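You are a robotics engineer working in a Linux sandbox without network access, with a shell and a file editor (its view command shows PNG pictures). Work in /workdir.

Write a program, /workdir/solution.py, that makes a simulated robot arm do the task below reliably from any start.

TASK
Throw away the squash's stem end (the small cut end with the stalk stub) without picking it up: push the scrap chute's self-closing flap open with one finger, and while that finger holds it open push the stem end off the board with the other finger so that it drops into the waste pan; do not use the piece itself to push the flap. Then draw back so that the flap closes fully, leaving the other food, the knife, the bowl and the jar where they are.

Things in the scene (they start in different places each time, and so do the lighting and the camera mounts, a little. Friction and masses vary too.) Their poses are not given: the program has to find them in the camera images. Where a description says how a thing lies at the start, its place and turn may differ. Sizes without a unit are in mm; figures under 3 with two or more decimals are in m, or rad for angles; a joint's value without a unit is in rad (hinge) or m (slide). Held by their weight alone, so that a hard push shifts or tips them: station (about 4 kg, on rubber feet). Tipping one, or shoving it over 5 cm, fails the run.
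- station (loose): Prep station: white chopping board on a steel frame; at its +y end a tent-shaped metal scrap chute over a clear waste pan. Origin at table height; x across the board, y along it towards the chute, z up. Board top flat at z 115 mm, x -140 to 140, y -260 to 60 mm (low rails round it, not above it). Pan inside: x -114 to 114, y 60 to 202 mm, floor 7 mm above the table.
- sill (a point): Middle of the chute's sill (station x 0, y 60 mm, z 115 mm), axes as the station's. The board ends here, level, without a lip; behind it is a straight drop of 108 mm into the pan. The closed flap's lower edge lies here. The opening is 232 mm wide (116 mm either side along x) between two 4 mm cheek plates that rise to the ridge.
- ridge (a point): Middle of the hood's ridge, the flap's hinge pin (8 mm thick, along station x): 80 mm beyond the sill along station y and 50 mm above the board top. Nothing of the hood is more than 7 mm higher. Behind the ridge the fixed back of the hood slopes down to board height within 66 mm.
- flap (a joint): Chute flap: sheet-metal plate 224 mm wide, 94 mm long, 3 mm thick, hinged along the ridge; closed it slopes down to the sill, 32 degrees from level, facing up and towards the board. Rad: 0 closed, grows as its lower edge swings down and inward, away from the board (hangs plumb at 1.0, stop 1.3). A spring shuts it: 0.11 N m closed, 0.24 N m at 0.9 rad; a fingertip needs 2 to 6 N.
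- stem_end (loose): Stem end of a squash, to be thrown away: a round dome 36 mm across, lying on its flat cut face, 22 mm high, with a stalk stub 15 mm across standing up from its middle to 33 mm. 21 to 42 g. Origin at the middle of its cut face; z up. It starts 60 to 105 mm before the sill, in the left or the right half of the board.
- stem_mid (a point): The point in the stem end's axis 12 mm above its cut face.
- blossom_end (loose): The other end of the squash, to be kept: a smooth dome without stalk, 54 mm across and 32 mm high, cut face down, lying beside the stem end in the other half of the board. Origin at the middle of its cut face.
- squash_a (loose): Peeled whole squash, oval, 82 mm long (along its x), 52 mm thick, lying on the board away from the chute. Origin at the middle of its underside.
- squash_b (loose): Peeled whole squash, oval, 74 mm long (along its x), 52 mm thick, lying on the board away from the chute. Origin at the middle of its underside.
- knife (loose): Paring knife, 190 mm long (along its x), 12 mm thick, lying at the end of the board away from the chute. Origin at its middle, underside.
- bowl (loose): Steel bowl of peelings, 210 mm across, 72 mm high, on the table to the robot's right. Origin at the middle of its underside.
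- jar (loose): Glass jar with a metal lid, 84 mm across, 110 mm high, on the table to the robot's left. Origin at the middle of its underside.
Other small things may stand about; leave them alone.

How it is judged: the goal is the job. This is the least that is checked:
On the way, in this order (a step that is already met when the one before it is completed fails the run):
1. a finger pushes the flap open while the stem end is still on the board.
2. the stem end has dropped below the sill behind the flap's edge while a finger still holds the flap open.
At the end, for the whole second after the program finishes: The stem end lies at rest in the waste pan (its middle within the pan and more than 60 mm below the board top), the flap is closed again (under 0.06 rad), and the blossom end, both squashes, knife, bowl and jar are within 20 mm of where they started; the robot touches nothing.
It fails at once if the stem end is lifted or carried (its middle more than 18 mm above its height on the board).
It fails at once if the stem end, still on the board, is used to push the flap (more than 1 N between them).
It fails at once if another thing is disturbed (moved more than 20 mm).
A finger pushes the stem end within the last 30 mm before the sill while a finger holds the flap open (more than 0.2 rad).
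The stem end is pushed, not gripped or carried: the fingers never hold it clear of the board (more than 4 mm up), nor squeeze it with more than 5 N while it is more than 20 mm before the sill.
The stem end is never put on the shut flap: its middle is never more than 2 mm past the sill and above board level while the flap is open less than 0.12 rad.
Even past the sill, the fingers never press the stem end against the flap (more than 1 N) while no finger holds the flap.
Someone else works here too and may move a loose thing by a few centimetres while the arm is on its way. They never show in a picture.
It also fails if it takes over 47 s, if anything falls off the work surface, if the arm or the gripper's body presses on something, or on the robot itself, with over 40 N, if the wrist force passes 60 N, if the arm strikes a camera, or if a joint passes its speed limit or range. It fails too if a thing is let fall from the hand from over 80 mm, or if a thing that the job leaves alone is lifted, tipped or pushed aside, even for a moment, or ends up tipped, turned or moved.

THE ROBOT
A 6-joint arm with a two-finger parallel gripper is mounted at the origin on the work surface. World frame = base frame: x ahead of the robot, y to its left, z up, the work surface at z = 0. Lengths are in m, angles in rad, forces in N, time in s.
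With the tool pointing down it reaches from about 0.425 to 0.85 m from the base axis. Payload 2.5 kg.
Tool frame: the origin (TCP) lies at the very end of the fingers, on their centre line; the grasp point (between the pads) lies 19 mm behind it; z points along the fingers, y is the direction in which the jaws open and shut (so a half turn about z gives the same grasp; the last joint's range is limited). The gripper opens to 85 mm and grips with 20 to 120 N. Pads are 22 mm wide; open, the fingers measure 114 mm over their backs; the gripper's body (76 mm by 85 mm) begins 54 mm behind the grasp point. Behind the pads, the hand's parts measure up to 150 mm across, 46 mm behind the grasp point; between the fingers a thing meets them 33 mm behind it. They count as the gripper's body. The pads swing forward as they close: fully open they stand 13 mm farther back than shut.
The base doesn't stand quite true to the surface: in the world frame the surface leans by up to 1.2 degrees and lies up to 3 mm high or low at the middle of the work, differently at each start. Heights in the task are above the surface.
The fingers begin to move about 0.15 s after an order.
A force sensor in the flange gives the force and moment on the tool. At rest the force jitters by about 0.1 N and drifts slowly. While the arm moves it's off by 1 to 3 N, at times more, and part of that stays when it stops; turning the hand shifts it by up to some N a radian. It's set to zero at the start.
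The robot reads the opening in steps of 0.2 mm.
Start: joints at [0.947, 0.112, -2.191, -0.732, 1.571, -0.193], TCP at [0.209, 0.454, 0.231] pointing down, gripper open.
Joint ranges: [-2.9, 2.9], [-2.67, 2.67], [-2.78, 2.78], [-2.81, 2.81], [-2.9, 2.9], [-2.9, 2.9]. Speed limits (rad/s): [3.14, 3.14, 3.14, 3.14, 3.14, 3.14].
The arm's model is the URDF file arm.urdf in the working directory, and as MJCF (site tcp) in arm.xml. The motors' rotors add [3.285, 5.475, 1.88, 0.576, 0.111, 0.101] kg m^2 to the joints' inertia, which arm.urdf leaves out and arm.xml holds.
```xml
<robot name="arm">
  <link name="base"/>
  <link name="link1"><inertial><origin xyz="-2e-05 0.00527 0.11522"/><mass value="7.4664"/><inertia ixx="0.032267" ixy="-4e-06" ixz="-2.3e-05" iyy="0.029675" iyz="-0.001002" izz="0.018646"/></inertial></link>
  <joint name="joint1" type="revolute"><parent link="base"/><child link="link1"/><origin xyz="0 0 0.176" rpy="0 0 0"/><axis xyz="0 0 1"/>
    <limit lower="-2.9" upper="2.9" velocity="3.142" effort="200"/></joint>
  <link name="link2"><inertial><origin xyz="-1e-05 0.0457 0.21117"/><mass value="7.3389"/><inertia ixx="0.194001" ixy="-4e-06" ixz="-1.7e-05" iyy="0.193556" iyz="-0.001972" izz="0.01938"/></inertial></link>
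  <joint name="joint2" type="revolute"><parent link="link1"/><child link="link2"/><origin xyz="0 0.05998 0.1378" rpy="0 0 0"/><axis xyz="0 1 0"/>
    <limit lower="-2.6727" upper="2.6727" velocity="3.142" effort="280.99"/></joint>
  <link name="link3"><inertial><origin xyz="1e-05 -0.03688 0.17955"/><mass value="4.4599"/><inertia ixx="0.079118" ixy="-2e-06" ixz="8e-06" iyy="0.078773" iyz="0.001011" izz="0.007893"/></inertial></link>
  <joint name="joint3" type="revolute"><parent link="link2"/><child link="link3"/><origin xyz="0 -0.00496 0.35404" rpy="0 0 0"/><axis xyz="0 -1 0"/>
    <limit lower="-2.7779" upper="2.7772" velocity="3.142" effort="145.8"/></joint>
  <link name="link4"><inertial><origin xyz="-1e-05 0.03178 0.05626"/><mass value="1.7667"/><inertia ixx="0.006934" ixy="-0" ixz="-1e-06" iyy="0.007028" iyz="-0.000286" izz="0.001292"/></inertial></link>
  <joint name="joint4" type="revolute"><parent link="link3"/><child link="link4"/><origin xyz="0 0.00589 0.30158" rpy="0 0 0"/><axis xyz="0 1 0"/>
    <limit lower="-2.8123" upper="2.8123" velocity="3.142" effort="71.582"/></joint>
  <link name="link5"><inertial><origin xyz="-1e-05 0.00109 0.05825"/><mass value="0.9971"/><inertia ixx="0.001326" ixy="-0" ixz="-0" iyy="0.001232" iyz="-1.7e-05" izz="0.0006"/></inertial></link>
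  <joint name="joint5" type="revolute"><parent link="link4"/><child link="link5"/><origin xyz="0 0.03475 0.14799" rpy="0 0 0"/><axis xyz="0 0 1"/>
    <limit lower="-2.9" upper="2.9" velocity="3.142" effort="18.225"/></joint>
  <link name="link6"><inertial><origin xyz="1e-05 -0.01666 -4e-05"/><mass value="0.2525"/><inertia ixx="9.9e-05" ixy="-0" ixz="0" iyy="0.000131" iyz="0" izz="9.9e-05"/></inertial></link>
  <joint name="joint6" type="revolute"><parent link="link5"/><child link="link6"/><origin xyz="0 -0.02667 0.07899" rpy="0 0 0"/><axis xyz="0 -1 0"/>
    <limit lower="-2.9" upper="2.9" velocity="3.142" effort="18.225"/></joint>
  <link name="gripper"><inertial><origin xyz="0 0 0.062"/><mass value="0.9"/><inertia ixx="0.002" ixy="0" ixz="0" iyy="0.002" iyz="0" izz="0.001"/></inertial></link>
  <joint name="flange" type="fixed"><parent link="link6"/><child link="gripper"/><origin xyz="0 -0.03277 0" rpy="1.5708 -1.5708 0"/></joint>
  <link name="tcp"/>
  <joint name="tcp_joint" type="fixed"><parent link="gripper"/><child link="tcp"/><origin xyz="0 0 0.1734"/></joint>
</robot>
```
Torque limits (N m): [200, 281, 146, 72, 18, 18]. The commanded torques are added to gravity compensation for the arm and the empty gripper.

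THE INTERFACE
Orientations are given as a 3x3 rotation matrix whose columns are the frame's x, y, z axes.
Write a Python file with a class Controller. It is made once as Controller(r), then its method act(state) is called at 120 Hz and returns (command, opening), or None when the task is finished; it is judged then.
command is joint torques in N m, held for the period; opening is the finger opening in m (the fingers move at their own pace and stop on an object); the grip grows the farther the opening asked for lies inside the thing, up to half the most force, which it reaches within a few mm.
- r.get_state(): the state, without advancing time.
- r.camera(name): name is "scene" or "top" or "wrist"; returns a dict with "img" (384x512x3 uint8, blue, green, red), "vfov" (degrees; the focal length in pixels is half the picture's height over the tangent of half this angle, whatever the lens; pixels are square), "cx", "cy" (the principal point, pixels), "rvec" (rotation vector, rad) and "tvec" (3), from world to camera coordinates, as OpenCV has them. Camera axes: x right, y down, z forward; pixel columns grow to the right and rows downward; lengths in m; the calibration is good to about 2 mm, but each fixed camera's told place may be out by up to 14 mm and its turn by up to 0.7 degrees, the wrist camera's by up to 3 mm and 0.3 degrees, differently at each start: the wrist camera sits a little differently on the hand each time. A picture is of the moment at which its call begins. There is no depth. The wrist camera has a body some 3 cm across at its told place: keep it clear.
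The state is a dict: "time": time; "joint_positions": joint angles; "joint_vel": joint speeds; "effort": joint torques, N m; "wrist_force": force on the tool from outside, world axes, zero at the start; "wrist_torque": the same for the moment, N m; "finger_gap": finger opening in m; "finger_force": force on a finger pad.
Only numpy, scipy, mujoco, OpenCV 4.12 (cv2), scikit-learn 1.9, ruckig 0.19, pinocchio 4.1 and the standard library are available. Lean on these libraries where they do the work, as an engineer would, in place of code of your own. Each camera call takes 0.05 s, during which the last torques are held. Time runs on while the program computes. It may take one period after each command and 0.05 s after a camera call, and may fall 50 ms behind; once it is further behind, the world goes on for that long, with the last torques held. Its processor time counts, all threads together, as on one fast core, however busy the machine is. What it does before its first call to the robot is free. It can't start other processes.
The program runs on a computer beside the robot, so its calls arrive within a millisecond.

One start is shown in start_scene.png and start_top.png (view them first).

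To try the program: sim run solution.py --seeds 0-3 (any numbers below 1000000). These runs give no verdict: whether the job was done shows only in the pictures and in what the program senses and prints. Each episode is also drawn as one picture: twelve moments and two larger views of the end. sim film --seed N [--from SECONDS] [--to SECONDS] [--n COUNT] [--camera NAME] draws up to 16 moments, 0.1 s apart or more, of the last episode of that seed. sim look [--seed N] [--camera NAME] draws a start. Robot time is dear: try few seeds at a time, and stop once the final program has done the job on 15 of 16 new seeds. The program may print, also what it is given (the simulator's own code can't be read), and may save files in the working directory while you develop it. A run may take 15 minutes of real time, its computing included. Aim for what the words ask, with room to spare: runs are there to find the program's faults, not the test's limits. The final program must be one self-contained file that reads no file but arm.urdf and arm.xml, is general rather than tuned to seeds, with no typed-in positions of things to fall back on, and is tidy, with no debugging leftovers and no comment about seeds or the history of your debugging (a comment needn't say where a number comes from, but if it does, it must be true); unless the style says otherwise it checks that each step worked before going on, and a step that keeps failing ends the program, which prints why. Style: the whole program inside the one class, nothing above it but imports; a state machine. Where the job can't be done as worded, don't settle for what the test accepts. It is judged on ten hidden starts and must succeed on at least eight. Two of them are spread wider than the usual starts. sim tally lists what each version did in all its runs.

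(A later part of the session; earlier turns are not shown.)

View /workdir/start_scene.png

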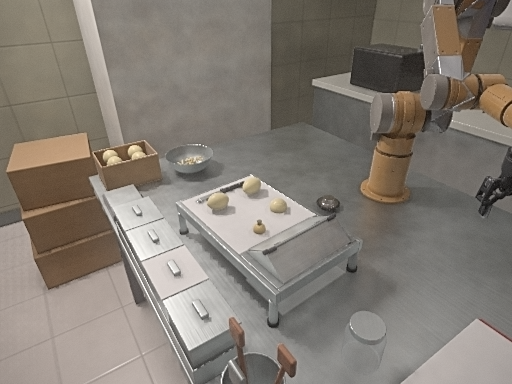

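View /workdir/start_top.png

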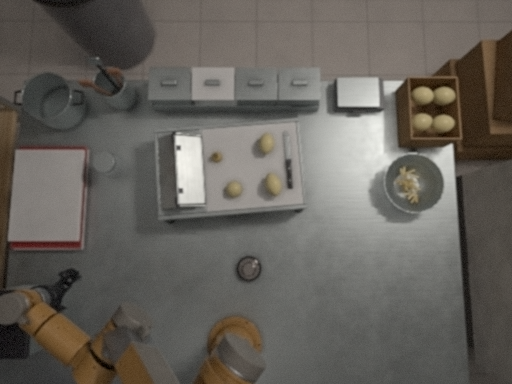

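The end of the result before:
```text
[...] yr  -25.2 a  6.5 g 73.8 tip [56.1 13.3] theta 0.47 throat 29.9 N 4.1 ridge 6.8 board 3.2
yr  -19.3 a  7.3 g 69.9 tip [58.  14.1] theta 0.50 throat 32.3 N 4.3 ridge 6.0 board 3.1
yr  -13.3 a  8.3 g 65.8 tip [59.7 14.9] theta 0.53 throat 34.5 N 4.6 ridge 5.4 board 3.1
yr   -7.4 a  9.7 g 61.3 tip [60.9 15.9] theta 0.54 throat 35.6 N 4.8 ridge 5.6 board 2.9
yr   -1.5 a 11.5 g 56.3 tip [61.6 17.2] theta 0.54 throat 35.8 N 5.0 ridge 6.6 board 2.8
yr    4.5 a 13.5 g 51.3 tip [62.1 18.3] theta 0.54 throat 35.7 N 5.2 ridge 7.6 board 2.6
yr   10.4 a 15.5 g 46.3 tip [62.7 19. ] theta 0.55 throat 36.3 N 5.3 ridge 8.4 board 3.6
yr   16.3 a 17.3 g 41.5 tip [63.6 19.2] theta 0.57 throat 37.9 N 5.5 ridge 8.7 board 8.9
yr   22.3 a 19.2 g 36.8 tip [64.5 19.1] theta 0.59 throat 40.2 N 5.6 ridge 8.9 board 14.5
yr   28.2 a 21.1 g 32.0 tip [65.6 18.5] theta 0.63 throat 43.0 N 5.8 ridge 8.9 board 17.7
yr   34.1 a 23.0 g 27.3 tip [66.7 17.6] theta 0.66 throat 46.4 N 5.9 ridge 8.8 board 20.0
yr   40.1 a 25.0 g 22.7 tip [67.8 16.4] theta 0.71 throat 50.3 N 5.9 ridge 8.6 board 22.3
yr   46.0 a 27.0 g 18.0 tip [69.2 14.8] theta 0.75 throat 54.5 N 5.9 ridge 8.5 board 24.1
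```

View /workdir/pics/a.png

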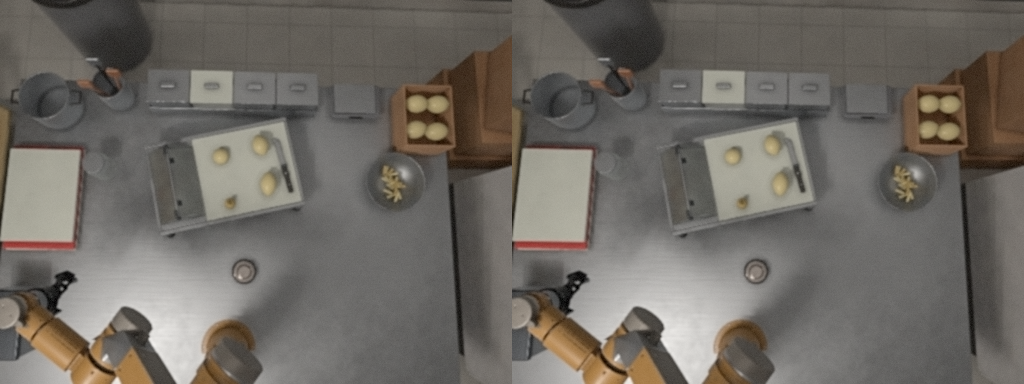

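```bash
cd /workdir; cat > solution.py <<'E'
import itertools
from types import SimpleNamespace

import cv2
import mujoco
import numpy as np
from scipy.interpolate import PchipInterpolator
from scipy.ndimage import gaussian_filter1d, map_coordinates
from scipy.optimize import least_squares
from scipy.spatial.distance import cdist
from scipy.spatial.transform import Rotation


class Controller:
    """Sweeps the stem end through the chute's flap, as a state machine.

    The open jaws straddle the stem end, in line with the chute. The front finger opens the
    flap and stays on it while the jaws close, so that the rear finger pushes the piece over
    the sill. Meanwhile the hand leans back, which keeps its knuckle clear of the ridge.

        FIND -> SURVEY -> PLAN -> STRADDLE -> OPEN_FLAP -> SWEEP -> WITHDRAW -> VERIFY -> DONE

    PLAN goes by way of NUDGE when the piece has no clear run at the opening. A failed check
    leads through WITHDRAW and VERIFY back to PLAN, and to FAILED if it keeps failing.
    Each state is a generator that yields once per period and returns the next state's name.

    Places are in the sill's frame (x across, y towards the chute, z up from the board).
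    A "stance" is (x, y, z, heading, lean, gap): the inner tip of the rear finger, the turn
    of the pushing direction from +y, the hand's backward lean, and the finger opening.
    """

    PERIOD = 1 / 120
    LAST_START = 33.0  # an attempt begun later would not be over in time
    MAX_FAULTS = 3
    MAX_NUDGES = 3

    # Joint servo
    KP = np.array([900, 900, 900, 1500, 1500, 1500.0])
    KD = np.array([55, 55, 55, 60, 60, 60.0])
    KI = np.array([5000, 5000, 5000, 11000, 11000, 11000.0])
    FRICTION = np.array([2.0, 3.5, 2.0, 1.1, 0.24, 0.24])
    TORQUE_LIMIT = np.array([200, 281, 146, 72, 18, 18.0])
    BUMP_FORCE = 22.0

    # Station
    BOARD_HEIGHT = 0.115
    BOARD_HALF_WIDTH = 0.140
    BOARD_LENGTH = 0.320
    RIDGE = np.array([0.0, 0.080, 0.050])
    CHEEK_X = 0.118
    LANE = 0.080  # the sweep stays this close to the middle of the opening

    # Stem end
    DOME_RADIUS, DOME_HEIGHT = 0.018, 0.022
    STALK_RADIUS, STALK_HEIGHT = 0.0075, 0.033

    # Pushing
    OPEN = 0.084
    HOVER = 0.075
    SKIM = 0.004
    STANDOFF = 0.025  # from the piece's axis to the rear pad as it comes down
    CLEARANCE = 0.008
    # Stances (y, z, lean, gap) from the flap just open to wide open with the piece gone
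    SWEEP_PATH = np.array([[-0.046, 0.0040, 0.09, 0.084],
                           [-0.015, 0.0042, 0.15, 0.068],
                           [0.013, 0.0040, 0.28, 0.045],
                           [0.046, 0.0020, 0.47, 0.018]])
    # Camera views (heading, lean, distance) of the board; the last one is the overview
    SURVEY_VIEWS = ((1.1, -0.3, 0.43), (-0.3, 0.4, 0.38), (0.0, 0.0, 0.42))

    def __init__(self, r):
        cv2.setNumThreads(1)
        self.robot = r
        self.model = mujoco.MjModel.from_xml_path("arm.xml")
        self.model.opt.gravity[:] = 0
        self.data = mujoco.MjData(self.model)
        self.stem_shape = self.make_stem_shape()
        self.hand_parts = self.make_hand_parts()
        self.hand_points = np.vstack(self.hand_parts)

        self.sill_pos = self.sill_rot = None
        self.lens = np.zeros(7)  # wrist camera's corrections: shift, turn, radial distortion
        self.views = []
        self.overview = None
        self.stem = self.obstacles = self.nudge_path = self.stance = None
        self.free_force = None
        self.faults = self.nudges = 0

        self.now = r.get_state()
        self.q_ref = np.array(self.now["joint_positions"])
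        self.v_ref, self.a_ref, self.integral = np.zeros((3, 6))
        self.opening = self.OPEN

        self.states = {"FIND": self.find, "SURVEY": self.survey, "PLAN": self.plan,
                       "NUDGE": self.nudge, "STRADDLE": self.straddle,
                       "OPEN_FLAP": self.open_flap, "SWEEP": self.sweep,
                       "WITHDRAW": self.withdraw, "VERIFY": self.verify}
        self.state = "FIND"
        self.step = self.states[self.state]()

    def act(self, state):
        self.now = state
        while self.state in self.states:
            try:
                next(self.step)
                return self.servo(), self.opening
            except StopIteration as finished:
                self.state = finished.value
                if self.state in self.states:
                    self.step = self.states[self.state]()
        return None

    def fail(self, reason):
        print(f"Stopped in {self.state}: {reason}.")
        return "FAILED"

    def retry(self, reason, state):
        """Notes a failed check. The hand is always withdrawn before the program gives up."""
        self.faults += 1
        if self.faults > self.MAX_FAULTS and state != "WITHDRAW":
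            return self.fail(reason)
        print(f"{self.state}: {reason}; going to {state}.")
        return state

    # ------------------------------------------------------------------ states

    def find(self):
        """Finds the station roughly, with the top camera."""
        yield from self.wait(0.1)
        view = yield from self.picture("top")
        guess = self.guess_from_food(view)
        if guess is None:
            return self.retry("no board with food on it in the top picture", "FIND")
        self.place_board(*guess)
        yield from self.match_board(view, 0.10, np.radians(np.arange(-30, 31, 2)))
        here, rot = self.forward(self.q_ref)
        yield from self.travel(here + [0, 0, 0.10], rot)
        return "SURVEY"

    def survey(self):
        """Measures the station's pose and the wrist camera's mount from the board's edges."""
        self.views = []
        for viewpoint in self.SURVEY_VIEWS:
            pose = self.viewing_pose(*viewpoint)
            yield from self.travel(*pose)
            view = yield from self.picture("wrist")
            if not self.views:
                yield from self.match_board(view, 0.06, np.radians(np.arange(-8, 8.5, 1)))
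            self.views.append(view)
            for reach in (12, 4):
                view.edges = self.board_edges(view, reach)
                misfit = self.fit_board()
                yield
        if misfit > 0.001:
            return self.retry("the board's edges do not agree between the pictures", "SURVEY")
        self.overview = SimpleNamespace(pose=pose, view=view)
        self.stem, self.obstacles = self.find_pieces(view)
        if self.stem is None:
            return self.retry("no stem end on the board", "SURVEY")
        return "PLAN"

    def plan(self):
        """Chooses the next push and hovers over its start until a close look confirms it."""
        if self.now["time"] > self.LAST_START:
            return self.fail("no time left for another attempt")
        direct = self.sweep_room(self.stem) >= self.CLEARANCE
        if direct:
            start = self.straddle_stance(self.stem)
        else:
            self.nudge_path = yield from self.choose_nudge()
            if self.nudge_path is None or self.nudges >= self.MAX_NUDGES:
                return self.fail("found no clear way to bring the stem end before the opening")
            start = self.nudge_path[0]
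        self.stance = self.raised(start)
        yield from self.travel(*self.tool_pose(self.stance))
        view = yield from self.picture("wrist")
        seen = self.fit_stem(view, self.stem)
        if seen is None:
            return self.retry("the stem end is no longer where it was", "SURVEY")
        shift, self.stem = seen - self.stem, seen
        if np.linalg.norm(shift) > 0.004:
            return self.retry("the stem end has moved", "PLAN")
        if direct:
            return "STRADDLE"
        self.nudge_path[:, :2] += shift
        return "NUDGE"

    def nudge(self):
        """Pushes the piece to a place from which it has a clear run at the opening."""
        self.nudges += 1
        start, end = self.nudge_path
        release = end + 0.006 * (start - end) / np.linalg.norm(start - end)
        clear = (yield from self.slide([start], 0.08)) and (yield from self.slide([end], 0.04))
        if not clear:
            return self.retry("the hand met something while moving the stem end", "WITHDRAW")
        yield from self.slide([release], 0.04)
        yield from self.slide([self.raised(release)], 0.12)
        view = yield from self.picture("wrist")
        self.stem = self.fit_stem(view, end[:2] + self.DOME_RADIUS * self.direction(end[3]))
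        if self.stem is None:
            return self.retry("lost sight of the stem end", "SURVEY")
        return "PLAN"

    def straddle(self):
        """Lowers the fingers, one behind the piece and one ahead of it."""
        if not (yield from self.slide([self.straddle_stance(self.stem)], 0.06)):
            return self.retry("the hand met something on its way down", "WITHDRAW")
        return "OPEN_FLAP"

    def open_flap(self):
        """Advances until the front finger has opened the flap ahead of the piece."""
        if not (yield from self.slide(self.sweep_stances(self.stance[0])[:1], 0.035)):
            return self.retry("the hand met something on its way to the flap", "WITHDRAW")
        view = yield from self.picture("wrist")
        seen = self.fit_stem(view, self.stance[:2] + [0, self.DOME_RADIUS])
        if seen is None or abs(seen[0] - self.stance[0]) > 0.009:
            return self.retry("the stem end has slipped off the pushing finger", "WITHDRAW")
        self.stem = seen
        return "SWEEP"

    def sweep(self):
        """Closes the rear finger towards the one on the flap, pushing the piece over the sill."""
        if not (yield from self.slide(self.sweep_stances(self.stance[0])[1:], 0.028)):
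            return self.retry("the hand met something in the chute", "WITHDRAW")
        yield from self.wait(0.4)
        view = yield from self.picture("wrist")
        return "WITHDRAW"

    def withdraw(self):
        """Backs up and out, letting the flap shut gently against the finger."""
        out = self.raised(self.stance)
        if self.stance[1] > self.SWEEP_PATH[0, 0] + 0.001:
            out[1] -= 0.045
        yield from self.slide([out], 0.05, guarded=False)
        self.opening = self.OPEN
        return "VERIFY"

    def verify(self):
        """Checks from the overview that the piece is gone and the flap is shut."""
        yield from self.travel(*self.overview.pose)
        view = yield from self.picture("wrist")
        self.stem, self.obstacles = self.find_pieces(view)
        if self.stem is not None:
            return self.retry("the stem end is still on the board", "PLAN")
        print("The stem end went down the chute and the flap is shut.")
        return "DONE"

    # ---------------------------------------------------------------- planning

    @staticmethod
    def direction(heading):
        return np.array([-np.sin(heading), np.cos(heading)])

    def raised(self, stance):
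        return np.r_[stance[:2], self.HOVER, stance[3:]]

    def sweep_stances(self, x):
        return [np.array([x, y, z, 0, lean, gap]) for y, z, lean, gap in self.SWEEP_PATH]

    def straddle_stance(self, stem):
        stance = self.sweep_stances(stem[0])[0]
        stance[1] = min(stance[1], stem[1] - self.STANDOFF)
        return stance

    def room(self, stance, spheres):
        """Least distance from the open hand to spheres given as rows (x, y, z, radius)."""
        pos, rot = self.hand_frame(stance)
        return (cdist(self.hand_points @ rot.T + pos, spheres[:, :3]) - spheres[:, 3]).min()

    def sweep_room(self, stem):
        """Room for a sweep starting at this place: from the other food and the lane's sides."""
        in_lane = self.LANE - abs(stem[0]) + self.CLEARANCE
        start, end = self.straddle_stance(stem), self.sweep_stances(stem[0])[0]
        return min(in_lane, self.push_room(start, end, self.obstacles))

    def push_room(self, start, end, spheres):
        """Least room of the hand and of the pushed piece along a straight push."""
        stances = np.linspace(start, end, 3)
        piece = np.linspace(start[:3], end[:3], 8)
        piece += np.r_[self.DOME_RADIUS * self.direction(start[3]), 0]
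        piece_room = (cdist(piece, spheres[:, :3]) - spheres[:, 3]).min() - self.DOME_RADIUS
        return min(piece_room, *(self.room(stance, spheres) for stance in stances))

    def hood_spheres(self):
        """The shut flap and the cheek plates, as small spheres."""
        across = np.linspace(-self.CHEEK_X, self.CHEEK_X, 25)
        return np.array([[x, *(share * self.RIDGE[1:]), 0.003]
                         for x in across for share in np.linspace(0, 1, 7)])

    def choose_nudge(self):
        """The short straight push with the most room, both for itself and for the sweep."""
        spheres = np.vstack([self.obstacles, self.hood_spheres()])
        best, best_score = None, -np.inf
        for heading in np.radians(np.arange(-120, 121, 10)):
            way = self.direction(heading)
            start = np.r_[self.stem - self.STANDOFF * way, self.SKIM, heading, 0, self.OPEN]
            if self.room(start, spheres) < 0.002:
                continue
            for length in np.arange(0.02, 0.101, 0.01):
                goal = self.stem + length * way
                spare = self.sweep_room(goal) - self.CLEARANCE
                if spare > 0.004:
                    end = np.r_[goal - self.DOME_RADIUS * way, start[2:]]
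                    room = self.push_room(start, end, spheres)
                    score = (min(room, 0.015) + 0.5 * min(spare, 0.012)
                             - 0.03 * length - 0.001 * abs(heading))
                    if room > 0.002 and score > best_score:
                        best, best_score = np.array([start, end]), score
                yield
        return best

    # ------------------------------------------------------------------ shapes

    def make_stem_shape(self):
        """Surface points of the dome and of the stalk."""
        turn = np.linspace(0, 2 * np.pi, 24, endpoint=False)

        def ring(radius, z):
            return np.c_[radius * np.cos(turn), radius * np.sin(turn), np.full(len(turn), z)]

        dome = [ring(self.DOME_RADIUS * np.cos(a), self.DOME_HEIGHT * np.sin(a))
                for a in np.linspace(0, 1.3, 6)]
        stalk = [ring(self.STALK_RADIUS, z) for z in (0, self.STALK_HEIGHT)]
        return np.vstack(dome), np.vstack(stalk)

    def make_hand_parts(self):
        """Outline points of the open hand's convex parts, in the tool frame."""
        # Half width, and corners (outwards from the pad's face, back from its tip), in mm
        profiles = [(11, [(0, 0), (8, 0), (8, 38), (0, 38)]),
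                    (8, [(8, 15), (15, 18), (15, 38), (8, 38)]),
                    (14, [(0, 38), (15, 36), (33, 46), (33, 58), (0, 52)]),
                    (20, [(1, 42), (14, 40), (28, 100), (-38, 85)])]
        parts = []
        for half_width, corners in profiles:
            outline = np.linspace(corners, np.roll(corners, 1, 0), 4, endpoint=False)
            out, back = outline.reshape(-1, 2).T / 1000
            for side in (-1, 1):
                y, z = side * (self.OPEN / 2 + out), -back - self.setback(self.OPEN)
                parts.append(np.vstack([np.c_[np.full(len(y), x / 1000), y, z]
                                        for x in (-half_width, 0, half_width)]))
        return parts

    @staticmethod
    def setback(gap):
        """How far the fingertips stand behind the TCP: they swing on a 57.5 mm link."""
        return 0.0572 - np.sqrt(0.0575 ** 2 - (gap / 2 - 0.0055) ** 2)

    # ------------------------------------------------------------------ camera

    def picture(self, name):
        """Lets the arm settle, then takes a picture."""
        yield from self.wait(0.15)
        tool_pos, tool_rot = self.forward(self.now["joint_positions"])
        shot = self.robot.camera(name)
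        rot = cv2.Rodrigues(np.array(shot["rvec"], float))[0].T
        img = shot["img"]
        view = SimpleNamespace(
            img=img, rot=rot, pos=-rot @ np.ravel(shot["tvec"]),
            focal=img.shape[0] / 2 / np.tan(np.radians(shot["vfov"]) / 2),
            centre=np.array([shot["cx"], shot["cy"]]),
            shade=np.log(cv2.cvtColor(img, cv2.COLOR_BGR2GRAY).astype(np.float32) + 8),
            visible=np.ones(img.shape[:2], np.uint8))
        colour = np.log(cv2.GaussianBlur(img.astype(np.float32), (0, 0), 0.8) + 6)
        view.yellow = colour[..., 2] - colour[..., 0]
        if name == "wrist":
            for part in self.hand_parts:
                pixels = self.project_world(view, part @ tool_rot.T + tool_pos)
                cv2.fillConvexPoly(view.visible, cv2.convexHull(pixels.astype(np.int32)), 0)
        yield
        return view

    @staticmethod
    def camera_pose(view, lens):
        return view.pos + view.rot @ lens[:3], view.rot @ cv2.Rodrigues(lens[3:6])[0]

    def project_world(self, view, points):
        pos, rot = self.camera_pose(view, self.lens)
        local = (points - pos) @ rot
        flat = local[..., :2] / np.maximum(local[..., 2:], 0.01)
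        radius2 = np.minimum((flat ** 2).sum(-1, keepdims=True), 1)
        return view.centre + view.focal * flat * (1 + self.lens[6] * radius2)

    def project(self, view, points):
        return self.project_world(view, points @ self.sill_rot.T + self.sill_pos)

    def unproject(self, view, pixels, sill_pos, sill_rot, lens):
        """Where the pixels' rays meet the board's plane."""
        flat = cv2.undistortPoints(((pixels - view.centre) / view.focal)[:, None], np.eye(3),
                                   np.array([lens[6], 0, 0, 0]))[:, 0]
        pos, rot = self.camera_pose(view, lens)
        rays = np.c_[flat, np.ones(len(flat))] @ rot.T @ sill_rot
        eye = (pos - sill_pos) @ sill_rot
        return (eye - rays * eye[2] / rays[:, 2:])[:, :2]

    @staticmethod
    def grid(low, high, z, step):
        x, y = np.meshgrid(np.arange(low[0], high[0], step), np.arange(low[1], high[1], step))
        return np.dstack([x, y, np.full(x.shape, z)])

    @staticmethod
    def sample(image, pixels):
        return cv2.remap(image, pixels.astype(np.float32), None, cv2.INTER_LINEAR)

    @staticmethod
    def disc(radius):
        return cv2.getStructuringElement(cv2.MORPH_ELLIPSE, (2 * radius + 1,) * 2)

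    # ------------------------------------------------------- finding the board

    def place_board(self, middle, yaw):
        self.sill_rot = Rotation.from_euler("z", yaw).as_matrix()
        self.sill_pos = np.r_[middle + self.direction(yaw) * self.BOARD_LENGTH / 2,
                              self.BOARD_HEIGHT]

    def guess_from_food(self, view):
        """The board's rough middle and yaw, from the two squashes and the blossom end."""
        step = 0.004
        points = self.grid((0.1, -0.8), (1.0, 0.8), self.BOARD_HEIGHT + 0.02, step)
        yellow = self.sample(view.yellow - np.median(view.yellow),
                             self.project_world(view, points))
        ground = cv2.morphologyEx(yellow, cv2.MORPH_OPEN, self.disc(11))
        mask = ((yellow - ground > 0.22) & (ground < 0.22)).astype(np.uint8)
        mask = cv2.morphologyEx(mask, cv2.MORPH_OPEN, self.disc(4))
        _, _, stats, centres = cv2.connectedComponentsWithStats(mask)
        by_size = 1 + np.argsort(-stats[1:, cv2.CC_STAT_AREA])
        for a, b, end in itertools.combinations(points[0, 0, :2] + step * centres[by_size], 3):
            if cdist([a, b, end], [a, b, end]).max() < 0.28:
                along = np.array([a[1] - b[1], b[0] - a[0]]) / np.linalg.norm(a - b)
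                ahead = along * (along @ (end - a))
                return (a + b) / 2 + ahead / 3, np.arctan2(-ahead[0], ahead[1])
        return None

    def match_board(self, view, reach, turns):
        """Searches near the present estimate for the outline of a bright board-sized patch."""
        step = 0.004
        size = np.array([2 * self.BOARD_HALF_WIDTH, self.BOARD_LENGTH])
        width, length = np.round(size / step).astype(int)
        local = self.grid(-size / 2 - reach, size / 2 + reach + step / 2, 0, step)
        middle = self.sill_pos - self.sill_rot[:, 1] * self.BOARD_LENGTH / 2
        yaw = np.arctan2(self.sill_rot[1, 0], self.sill_rot[0, 0])
        pixel_step = view.focal * step / np.linalg.norm(view.pos - middle)
        shade = cv2.GaussianBlur(view.shade, (0, 0), 0.4 * pixel_step)
        visible = cv2.erode(view.visible, self.disc(8))
        found = []
        for turn in turns:
            rot = Rotation.from_euler("z", yaw + turn).as_matrix()
            pixels = self.project_world(view, local @ rot.T + middle)
            valid = cv2.erode(self.sample(visible, pixels), self.disc(2))
            dy, dx = np.clip(np.gradient(self.sample(shade, pixels)), -0.05, 0.05) * valid
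            dx = cv2.blur(dx, (1, length), anchor=(0, 0))[:-length]
            dy = cv2.blur(dy, (width, 1), anchor=(0, 0))[:, :-width]
            score = dx[:, :-width] - dx[:, width:] + dy[:-length] - dy[length:]
            _, peak, _, cell = cv2.minMaxLoc(score)
            shift = rot[:2, :2] @ (step * np.array(cell) - reach)
            found.append((peak, middle[:2] + shift, yaw + turn))
            yield
        self.place_board(*max(found, key=lambda match: match[0])[1:])

    def board_edges(self, view, reach):
        """Rows (column, row, axis, value): pixels on the board's sides, where axis = value."""
        half, length = self.BOARD_HALF_WIDTH, self.BOARD_LENGTH
        visible = cv2.erode(view.visible, self.disc(8), borderValue=0)
        offsets = np.arange(-reach - 2, reach + 2.1, 0.25)
        rows = []
        for axis, value, outward in ((0, -half, -1), (0, half, 1), (1, -length, -1), (1, 0, 1)):
            points = np.linspace([0.01 - half, 0.01 - length, 0], [half - 0.01, -0.01, 0], 40)
            points[:, axis] = value
            pixels = self.project(view, points)
            along = np.gradient(pixels, axis=0)
            along /= np.linalg.norm(along, axis=1, keepdims=True)
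            out = self.project(view, points + 0.001 * outward * np.eye(3)[axis]) - pixels
            normal = along[:, ::-1] * [1, -1]
            normal *= np.sign((normal * out).sum(1, keepdims=True))
            scan = pixels[:, None] + offsets[:, None] * normal[:, None]
            strip = scan + np.arange(-3, 4)[:, None, None, None] * along[:, None]
            shade = map_coordinates(view.shade, [strip[..., 1], strip[..., 0]], order=1).mean(0)
            drops = -4 * gaussian_filter1d(shade, 2.5, order=1)
            for i in np.flatnonzero(self.sample(visible, scan).all(1)):
                drop = drops[i]
                peaks = 1 + np.flatnonzero((drop[1:-1] >= np.maximum(drop[:-2], drop[2:]))
                                           & (drop[1:-1] > max(0.04, 0.35 * drop.max())))
                if len(peaks):
                    rows.append([*scan[i, peaks[0]], axis, value])
        return np.array(rows).reshape(-1, 4)

    def fit_board(self):
        """Fits the sill's pose and the camera's corrections; returns the worst view's misfit."""
        if min(len(view.edges) for view in self.views) < 30:
            return np.inf
        lens_spread = np.array([0.002] * 3 + [0.004] * 3 + [0.05])

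        def misses(x):
            rot = cv2.Rodrigues(x[3:6])[0]
            for view in self.views:
                flat = self.unproject(view, view.edges[:, :2], x[:3], rot, x[6:])
                yield np.where(view.edges[:, 2], flat[:, 1], flat[:, 0]) - view.edges[:, 3]

        def residuals(x):
            miss = np.concatenate(list(misses(x))) / 0.0005
            softened = np.sign(miss) * np.sqrt(np.log1p(miss ** 2))
            return np.r_[softened, (x[2] - self.BOARD_HEIGHT) / 0.003, x[3:5] / 0.012,
                         x[6:] / lens_spread]

        start = np.r_[self.sill_pos, cv2.Rodrigues(self.sill_rot)[0].ravel(), self.lens]
        x = least_squares(residuals, start, x_scale="jac", ftol=1e-4, max_nfev=15).x
        self.sill_pos, self.sill_rot, self.lens = x[:3], cv2.Rodrigues(x[3:6])[0], x[6:]
        return max(np.percentile(abs(miss), 70) for miss in misses(x))

    # -------------------------------------------------------- finding the food

    def food_mask(self, view):
        """Pixels that are clearly yellower than the board."""
        half = self.BOARD_HALF_WIDTH
        pixels = self.project(view, self.grid((-half, -self.BOARD_LENGTH), (half, 0), 0, 0.005))
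        board = self.sample(view.yellow, pixels)[self.sample(view.visible, pixels) > 0]
        mask = (view.yellow > np.percentile(board, 35) + 0.22) & (view.img[..., 2] > 20)
        return cv2.morphologyEx(mask.astype(np.uint8), cv2.MORPH_OPEN, self.disc(2))

    def find_pieces(self, view):
        """The stem end's place (None if absent), and spheres that fill the other food."""
        step, half = 0.001, self.BOARD_HALF_WIDTH + 0.03
        points = self.grid((-half, -self.BOARD_LENGTH), (half, 0.03), 0.022, step)
        mask = self.sample(self.food_mask(view), self.project(view, points))
        mask = cv2.morphologyEx(mask, cv2.MORPH_CLOSE, self.disc(3))
        depth = step * cv2.distanceTransform(mask, cv2.DIST_L2, cv2.DIST_MASK_PRECISE)
        places, radii = points[depth > 0.010], depth[depth > 0.010]
        spheres, stem = np.empty((0, 4)), None
        while len(radii):
            place, radius = places[radii.argmax()], radii.max()
            attached = (np.linalg.norm(spheres[:, :3] - place, axis=1) < spheres[:, 3]).any()
            if attached or radius > self.DOME_RADIUS + 0.004:
                spheres = np.vstack([spheres, np.r_[place, radius + 0.001]])
            elif stem is None:
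                stem = self.fit_stem(view, place[:2])
            uncovered = np.linalg.norm(places - place, axis=1) + radii > radius + 0.003
            places, radii = places[uncovered], radii[uncovered]
        return stem, spheres

    def fit_stem(self, view, guess):
        """Slides the stem end's outline onto the yellow patch near the guess; None if unlike."""
        food = self.food_mask(view) & view.visible
        place = np.r_[guess, 0]
        for margin in (12, 12, 8, 4, 4, 4):
            outline = np.zeros_like(food)
            for part in self.stem_shape:
                pixels = np.round(16 * self.project(view, part + place)).astype(np.int32)
                cv2.fillConvexPoly(outline, cv2.convexHull(pixels), 1, shift=4)
            patch = food & cv2.dilate(outline, self.disc(margin))
            outline &= view.visible
            moments = [cv2.moments(image, True) for image in (patch, outline)]
            if min(m["m00"] for m in moments) < 100:
                return None
            middles = np.array([[m["m10"] / m["m00"], m["m01"] / m["m00"]] for m in moments])
            seen, drawn = self.unproject(view, middles, self.sill_pos, self.sill_rot, self.lens)
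            place[:2] += seen - drawn
        overlap = cv2.countNonZero(patch & outline) / cv2.countNonZero(patch | outline)
        return place[:2] if overlap > 0.65 else None

    # ------------------------------------------------------------------ motion

    @staticmethod
    def hand_turn(heading, lean):
        """The tool's axes; of the two equal grips, the one nearer the middle of the last joint."""
        side = 1 if -1.25 < heading < 1.9 else -1
        return Rotation.from_euler("xz", [lean, heading]).as_matrix() * [side, -side, -1]

    def hand_frame(self, stance):
        heading, lean, gap = stance[3:]
        rot = self.hand_turn(heading, lean)
        across = np.r_[self.direction(heading) * np.cos(lean), np.sin(lean)]
        return stance[:3] + across * gap / 2 + rot[:, 2] * self.setback(gap), rot

    def tool_pose(self, stance):
        pos, rot = self.hand_frame(stance)
        return self.sill_pos + self.sill_rot @ pos, self.sill_rot @ rot

    def viewing_pose(self, heading, lean, distance):
        """The tool pose that shows the board in the part of the picture free of fingers."""
        rot = self.sill_rot @ self.hand_turn(heading, lean)
        target = self.sill_pos - 0.12 * self.sill_rot[:, 1]
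        in_tool = np.array([0.08, 0.01, -0.14]) + distance * np.array([-0.17, 0, 0.985])
        return target - rot @ in_tool, rot

    def forward(self, q):
        self.data.qpos[:] = q
        mujoco.mj_kinematics(self.model, self.data)
        site = self.data.site("tcp")
        return site.xpos.copy(), site.xmat.reshape(3, 3).copy()

    def inverse(self, pos, rot):
        q, jacobian = self.q_ref.copy(), np.zeros((6, 6))
        for _ in range(60):
            here, turned = self.forward(q)
            error = np.r_[pos - here, Rotation.from_matrix(rot @ turned.T).as_rotvec()]
            if abs(error).max() < 1e-7:
                break
            mujoco.mj_comPos(self.model, self.data)
            mujoco.mj_jacSite(self.model, self.data, jacobian[:3], jacobian[3:],
                              self.model.site("tcp").id)
            change = np.linalg.solve(jacobian.T @ jacobian + 1e-6 * np.eye(6), jacobian.T @ error)
            q += change * min(1, 0.3 / abs(change).max())
        return np.clip(q, *(self.model.jnt_range.T + [[0.05], [-0.05]]))

    def progress(self, duration):
        """Yields the time fraction of a move, once per period, up to and including 1."""
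        yield from np.linspace(0, 1, int(duration / self.PERIOD) + 2)[1:]

    @staticmethod
    def ease(u):
        u = min(u, 1)
        return u ** 3 * (10 - 15 * u + 6 * u ** 2)

    def follow(self, q):
        velocity = (q - self.q_ref) / self.PERIOD
        self.q_ref, self.v_ref, self.a_ref = q, velocity, (velocity - self.v_ref) / self.PERIOD

    def wait(self, duration):
        self.v_ref, self.a_ref = np.zeros((2, 6))
        for _ in self.progress(duration):
            yield

    def travel(self, pos, rot):
        """A joint-space move through free air."""
        start, change = self.q_ref, self.inverse(pos, rot) - self.q_ref
        for u in self.progress(0.6 + 0.65 * abs(change).max()):
            self.follow(start + self.ease(u) * change)
            yield

    def slide(self, stances, speed, guarded=True):
        """Moves through the stances at a mean speed; stops and returns False on a bump."""
        keys = np.vstack([self.stance, *stances])
        steps = np.linalg.norm(np.diff(keys[:, :3], axis=0), axis=1) + 1e-6
        path = PchipInterpolator(np.r_[0, np.cumsum(steps)] / steps.sum(), keys)
        duration = max(0.3, steps.sum() / speed)
        finger_lead = 0.18 / duration
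        force = np.array(self.now["wrist_force"])
        for u in self.progress(duration):
            if guarded and np.linalg.norm(self.now["wrist_force"] - force) > self.BUMP_FORCE:
                yield from self.wait(0.05)
                return False
            self.stance = path(self.ease(u))
            self.opening = float(path(self.ease(u + finger_lead))[5])
            self.follow(self.inverse(*self.tool_pose(self.stance)))
            yield
        return True

    def servo(self):
        """Computed torque with an integral term and friction feed-forward."""
        state = self.robot.get_state()
        error = self.q_ref - state["joint_positions"]
        self.integral = np.clip(self.integral + self.KI * error * self.PERIOD, -25, 25)
        self.data.qpos[:] = state["joint_positions"]
        self.data.qvel[:] = state["joint_vel"]
        self.data.qacc[:] = (self.a_ref + self.KP * error + self.integral
                             + self.KD * (self.v_ref - state["joint_vel"]))
        mujoco.mj_inverse(self.model, self.data)
        torque = self.data.qfrc_inverse + self.FRICTION * np.tanh(self.v_ref / 0.005)
        return np.clip(torque, -self.TORQUE_LIMIT, self.TORQUE_LIMIT)
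E
cat > dev/t1.py <<'E'
import sys,pickle,glob,time; sys.path.insert(0,'.')
from solution import *
np.set_printoptions(precision=4,suppress=True,linewidth=200)
p,l=pickle.load(open(glob.glob('dev/data/probe_*')[0],'rb'))
class R:
    def get_state(s): return s.c['st']
    def camera(s,n): return s.c
def run(g):
    try:
        while 1: next(g)
    except StopIteration as e: return e.value
def pic(c,r,sh): r.c=sh; c.now=sh['st']; return run(c.picture(sh['name']))
def draw(c,v,k=1):
    im=cv2.resize(v.img,None,fx=k,fy=k,interpolation=cv2.INTER_CUBIC)
    B=np.array([[-.14,0,0],[.14,0,0],[.14,-.32,0],[-.14,-.32,0]])
    for a,b in list(zip(B,np.roll(B,1,0)))+[([-.12,.08,.05],[.12,.08,.05])]:
        for q in c.project(v,np.linspace(a,b,20)): cv2.circle(im,tuple(np.round((q+.5)*k-.5).astype(int).tolist()),1,(0,0,255),-1)
    cv2.drawContours(im,cv2.findContours(cv2.resize(v.visible,None,fx=k,fy=k),cv2.RETR_LIST,1)[0],-1,(255,0,0),1)
    return im
if __name__=='__main__':
    r=R(); r.c=p[0]; out=[]
    for s in list(range(30))+[1]:
        c=Controller(r); v=pic(c,r,dict(p[0],img=cv2.imread(f'dev/top/{s}.png'))); t=time.time()
        g=c.guess_from_food(v); c.place_board(*g); p0=c.sill_pos; run(c.match_board(v,.1,np.radians(np.arange(-30,31,2))))
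        print(s,c.sill_pos,c.sill_pos-p0,np.degrees([g[1],np.arctan2(c.sill_rot[1,0],c.sill_rot[0,0])]),time.time()-t)
        out.append(draw(c,v)[80:290,110:400])
    cv2.imwrite('pics/a.png',np.vstack([np.hstack(out[i:i+6]) for i in range(0,30,6)]))
    W=[x for x in p if x['name']=='wrist'][1:]
    for sh in (W[0],W[1],W[4],W[2]):
        v=pic(c,r,sh)
        if not c.views: run(c.match_board(v,.06,np.radians(np.arange(-8,8.5))))
        c.views.append(v)
        for reach in (12,4):
            t=time.time(); v.edges=c.board_edges(v,reach); m=c.fit_board(); print(len(v.edges),m,c.sill_pos,cv2.Rodrigues(c.sill_rot)[0].ravel(),c.lens,time.time()-t)
    for v in c.views:
        t=time.time(); s,o=c.find_pieces(v); print(s,len(o),time.time()-t)
    w=[draw(c,v,1.8) for v in c.views]
    cv2.imwrite('pics/b.png',np.vstack([np.hstack(w[:2]),np.hstack(w[2:])]))
E
python dev/t1.py
```

View /workdir/pics/a.png

View /workdir/pics/b.png

```text
0 [0.5901 0.1128 0.115 ] [-0.0061  0.0058  0.    ] [-16.3363 -12.3363] 0.04823660850524902
1 [0.5524 0.1241 0.115 ] [-0.0082  0.0187  0.    ] [12.3716 12.3716] 0.049172401428222656
2 [0.5586 0.1282 0.115 ] [0.0179 0.0082 0.    ] [15.6957 11.6957] 0.04977846145629883
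3 [0.4961 0.0754 0.115 ] [-0.0083  0.0076  0.    ] [2.5325 2.5325] 0.048972368240356445
4 [0.5913 0.1026 0.115 ] [-0.0174  0.0117  0.    ] [-14.231 -10.231] 0.048632144927978516
5 [0.5472 0.1587 0.115 ] [0.0153 0.0098 0.    ] [-7.1467 -9.1467] 0.05160045623779297
6 [ 0.5293 -0.0032  0.115 ] [0.0009 0.016  0.    ] [-3.35 -3.35] 0.04911684989929199
7 [0.5231 0.1678 0.115 ] [-0.0073  0.0051  0.    ] [-8.3888 -8.3888] 0.04868650436401367
8 [0.5456 0.1538 0.115 ] [0.003  0.0084 0.    ] [6.9157 6.9157] 0.04763507843017578
9 [0.4473 0.0886 0.115 ] [ 0.0118 -0.0021  0.    ] [-9.9492 -9.9492] 0.04491400718688965
10 [ 0.5288 -0.0726  0.115 ] [-0.0135  0.0142  0.    ] [-11.3229  -7.3229] 0.04683876037597656
11 [ 0.6188 -0.0372  0.115 ] [0.0244 0.003  0.    ] [ -8.8339 -12.8339] 0.04540586471557617
12 [0.5878 0.0354 0.115 ] [-0.0062 -0.0029  0.    ] [-12.1403 -10.1403] 0.04618692398071289
13 [0.5115 0.1005 0.115 ] [-0.0035  0.0129  0.    ] [-11.5949  -9.5949] 0.04527425765991211
14 [0.4867 0.09   0.115 ] [0.0063 0.0056 0.    ] [14.2373 10.2373] 0.046643733978271484
15 [0.5313 0.1044 0.115 ] [0.024  0.0895 0.    ] [ -6.5463 -10.5463] 0.04668760299682617
16 [ 0.5917 -0.0103  0.115 ] [-0.0145  0.0132  0.    ] [-7.0782 -3.0782] 0.04479575157165527
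Traceback (most recent call last):
  File "/workdir/dev/t1.py", line 24, in <module>
    g=c.guess_from_food(v); c.place_board(*g); p0=c.sill_pos; run(c.match_board(v,.1,np.radians(np.arange(-30,31,2))))
                            ~~~~~~~~~~~~~^^^^
TypeError: solution.Controller.place_board() argument after * must be an iterable, not NoneType
```

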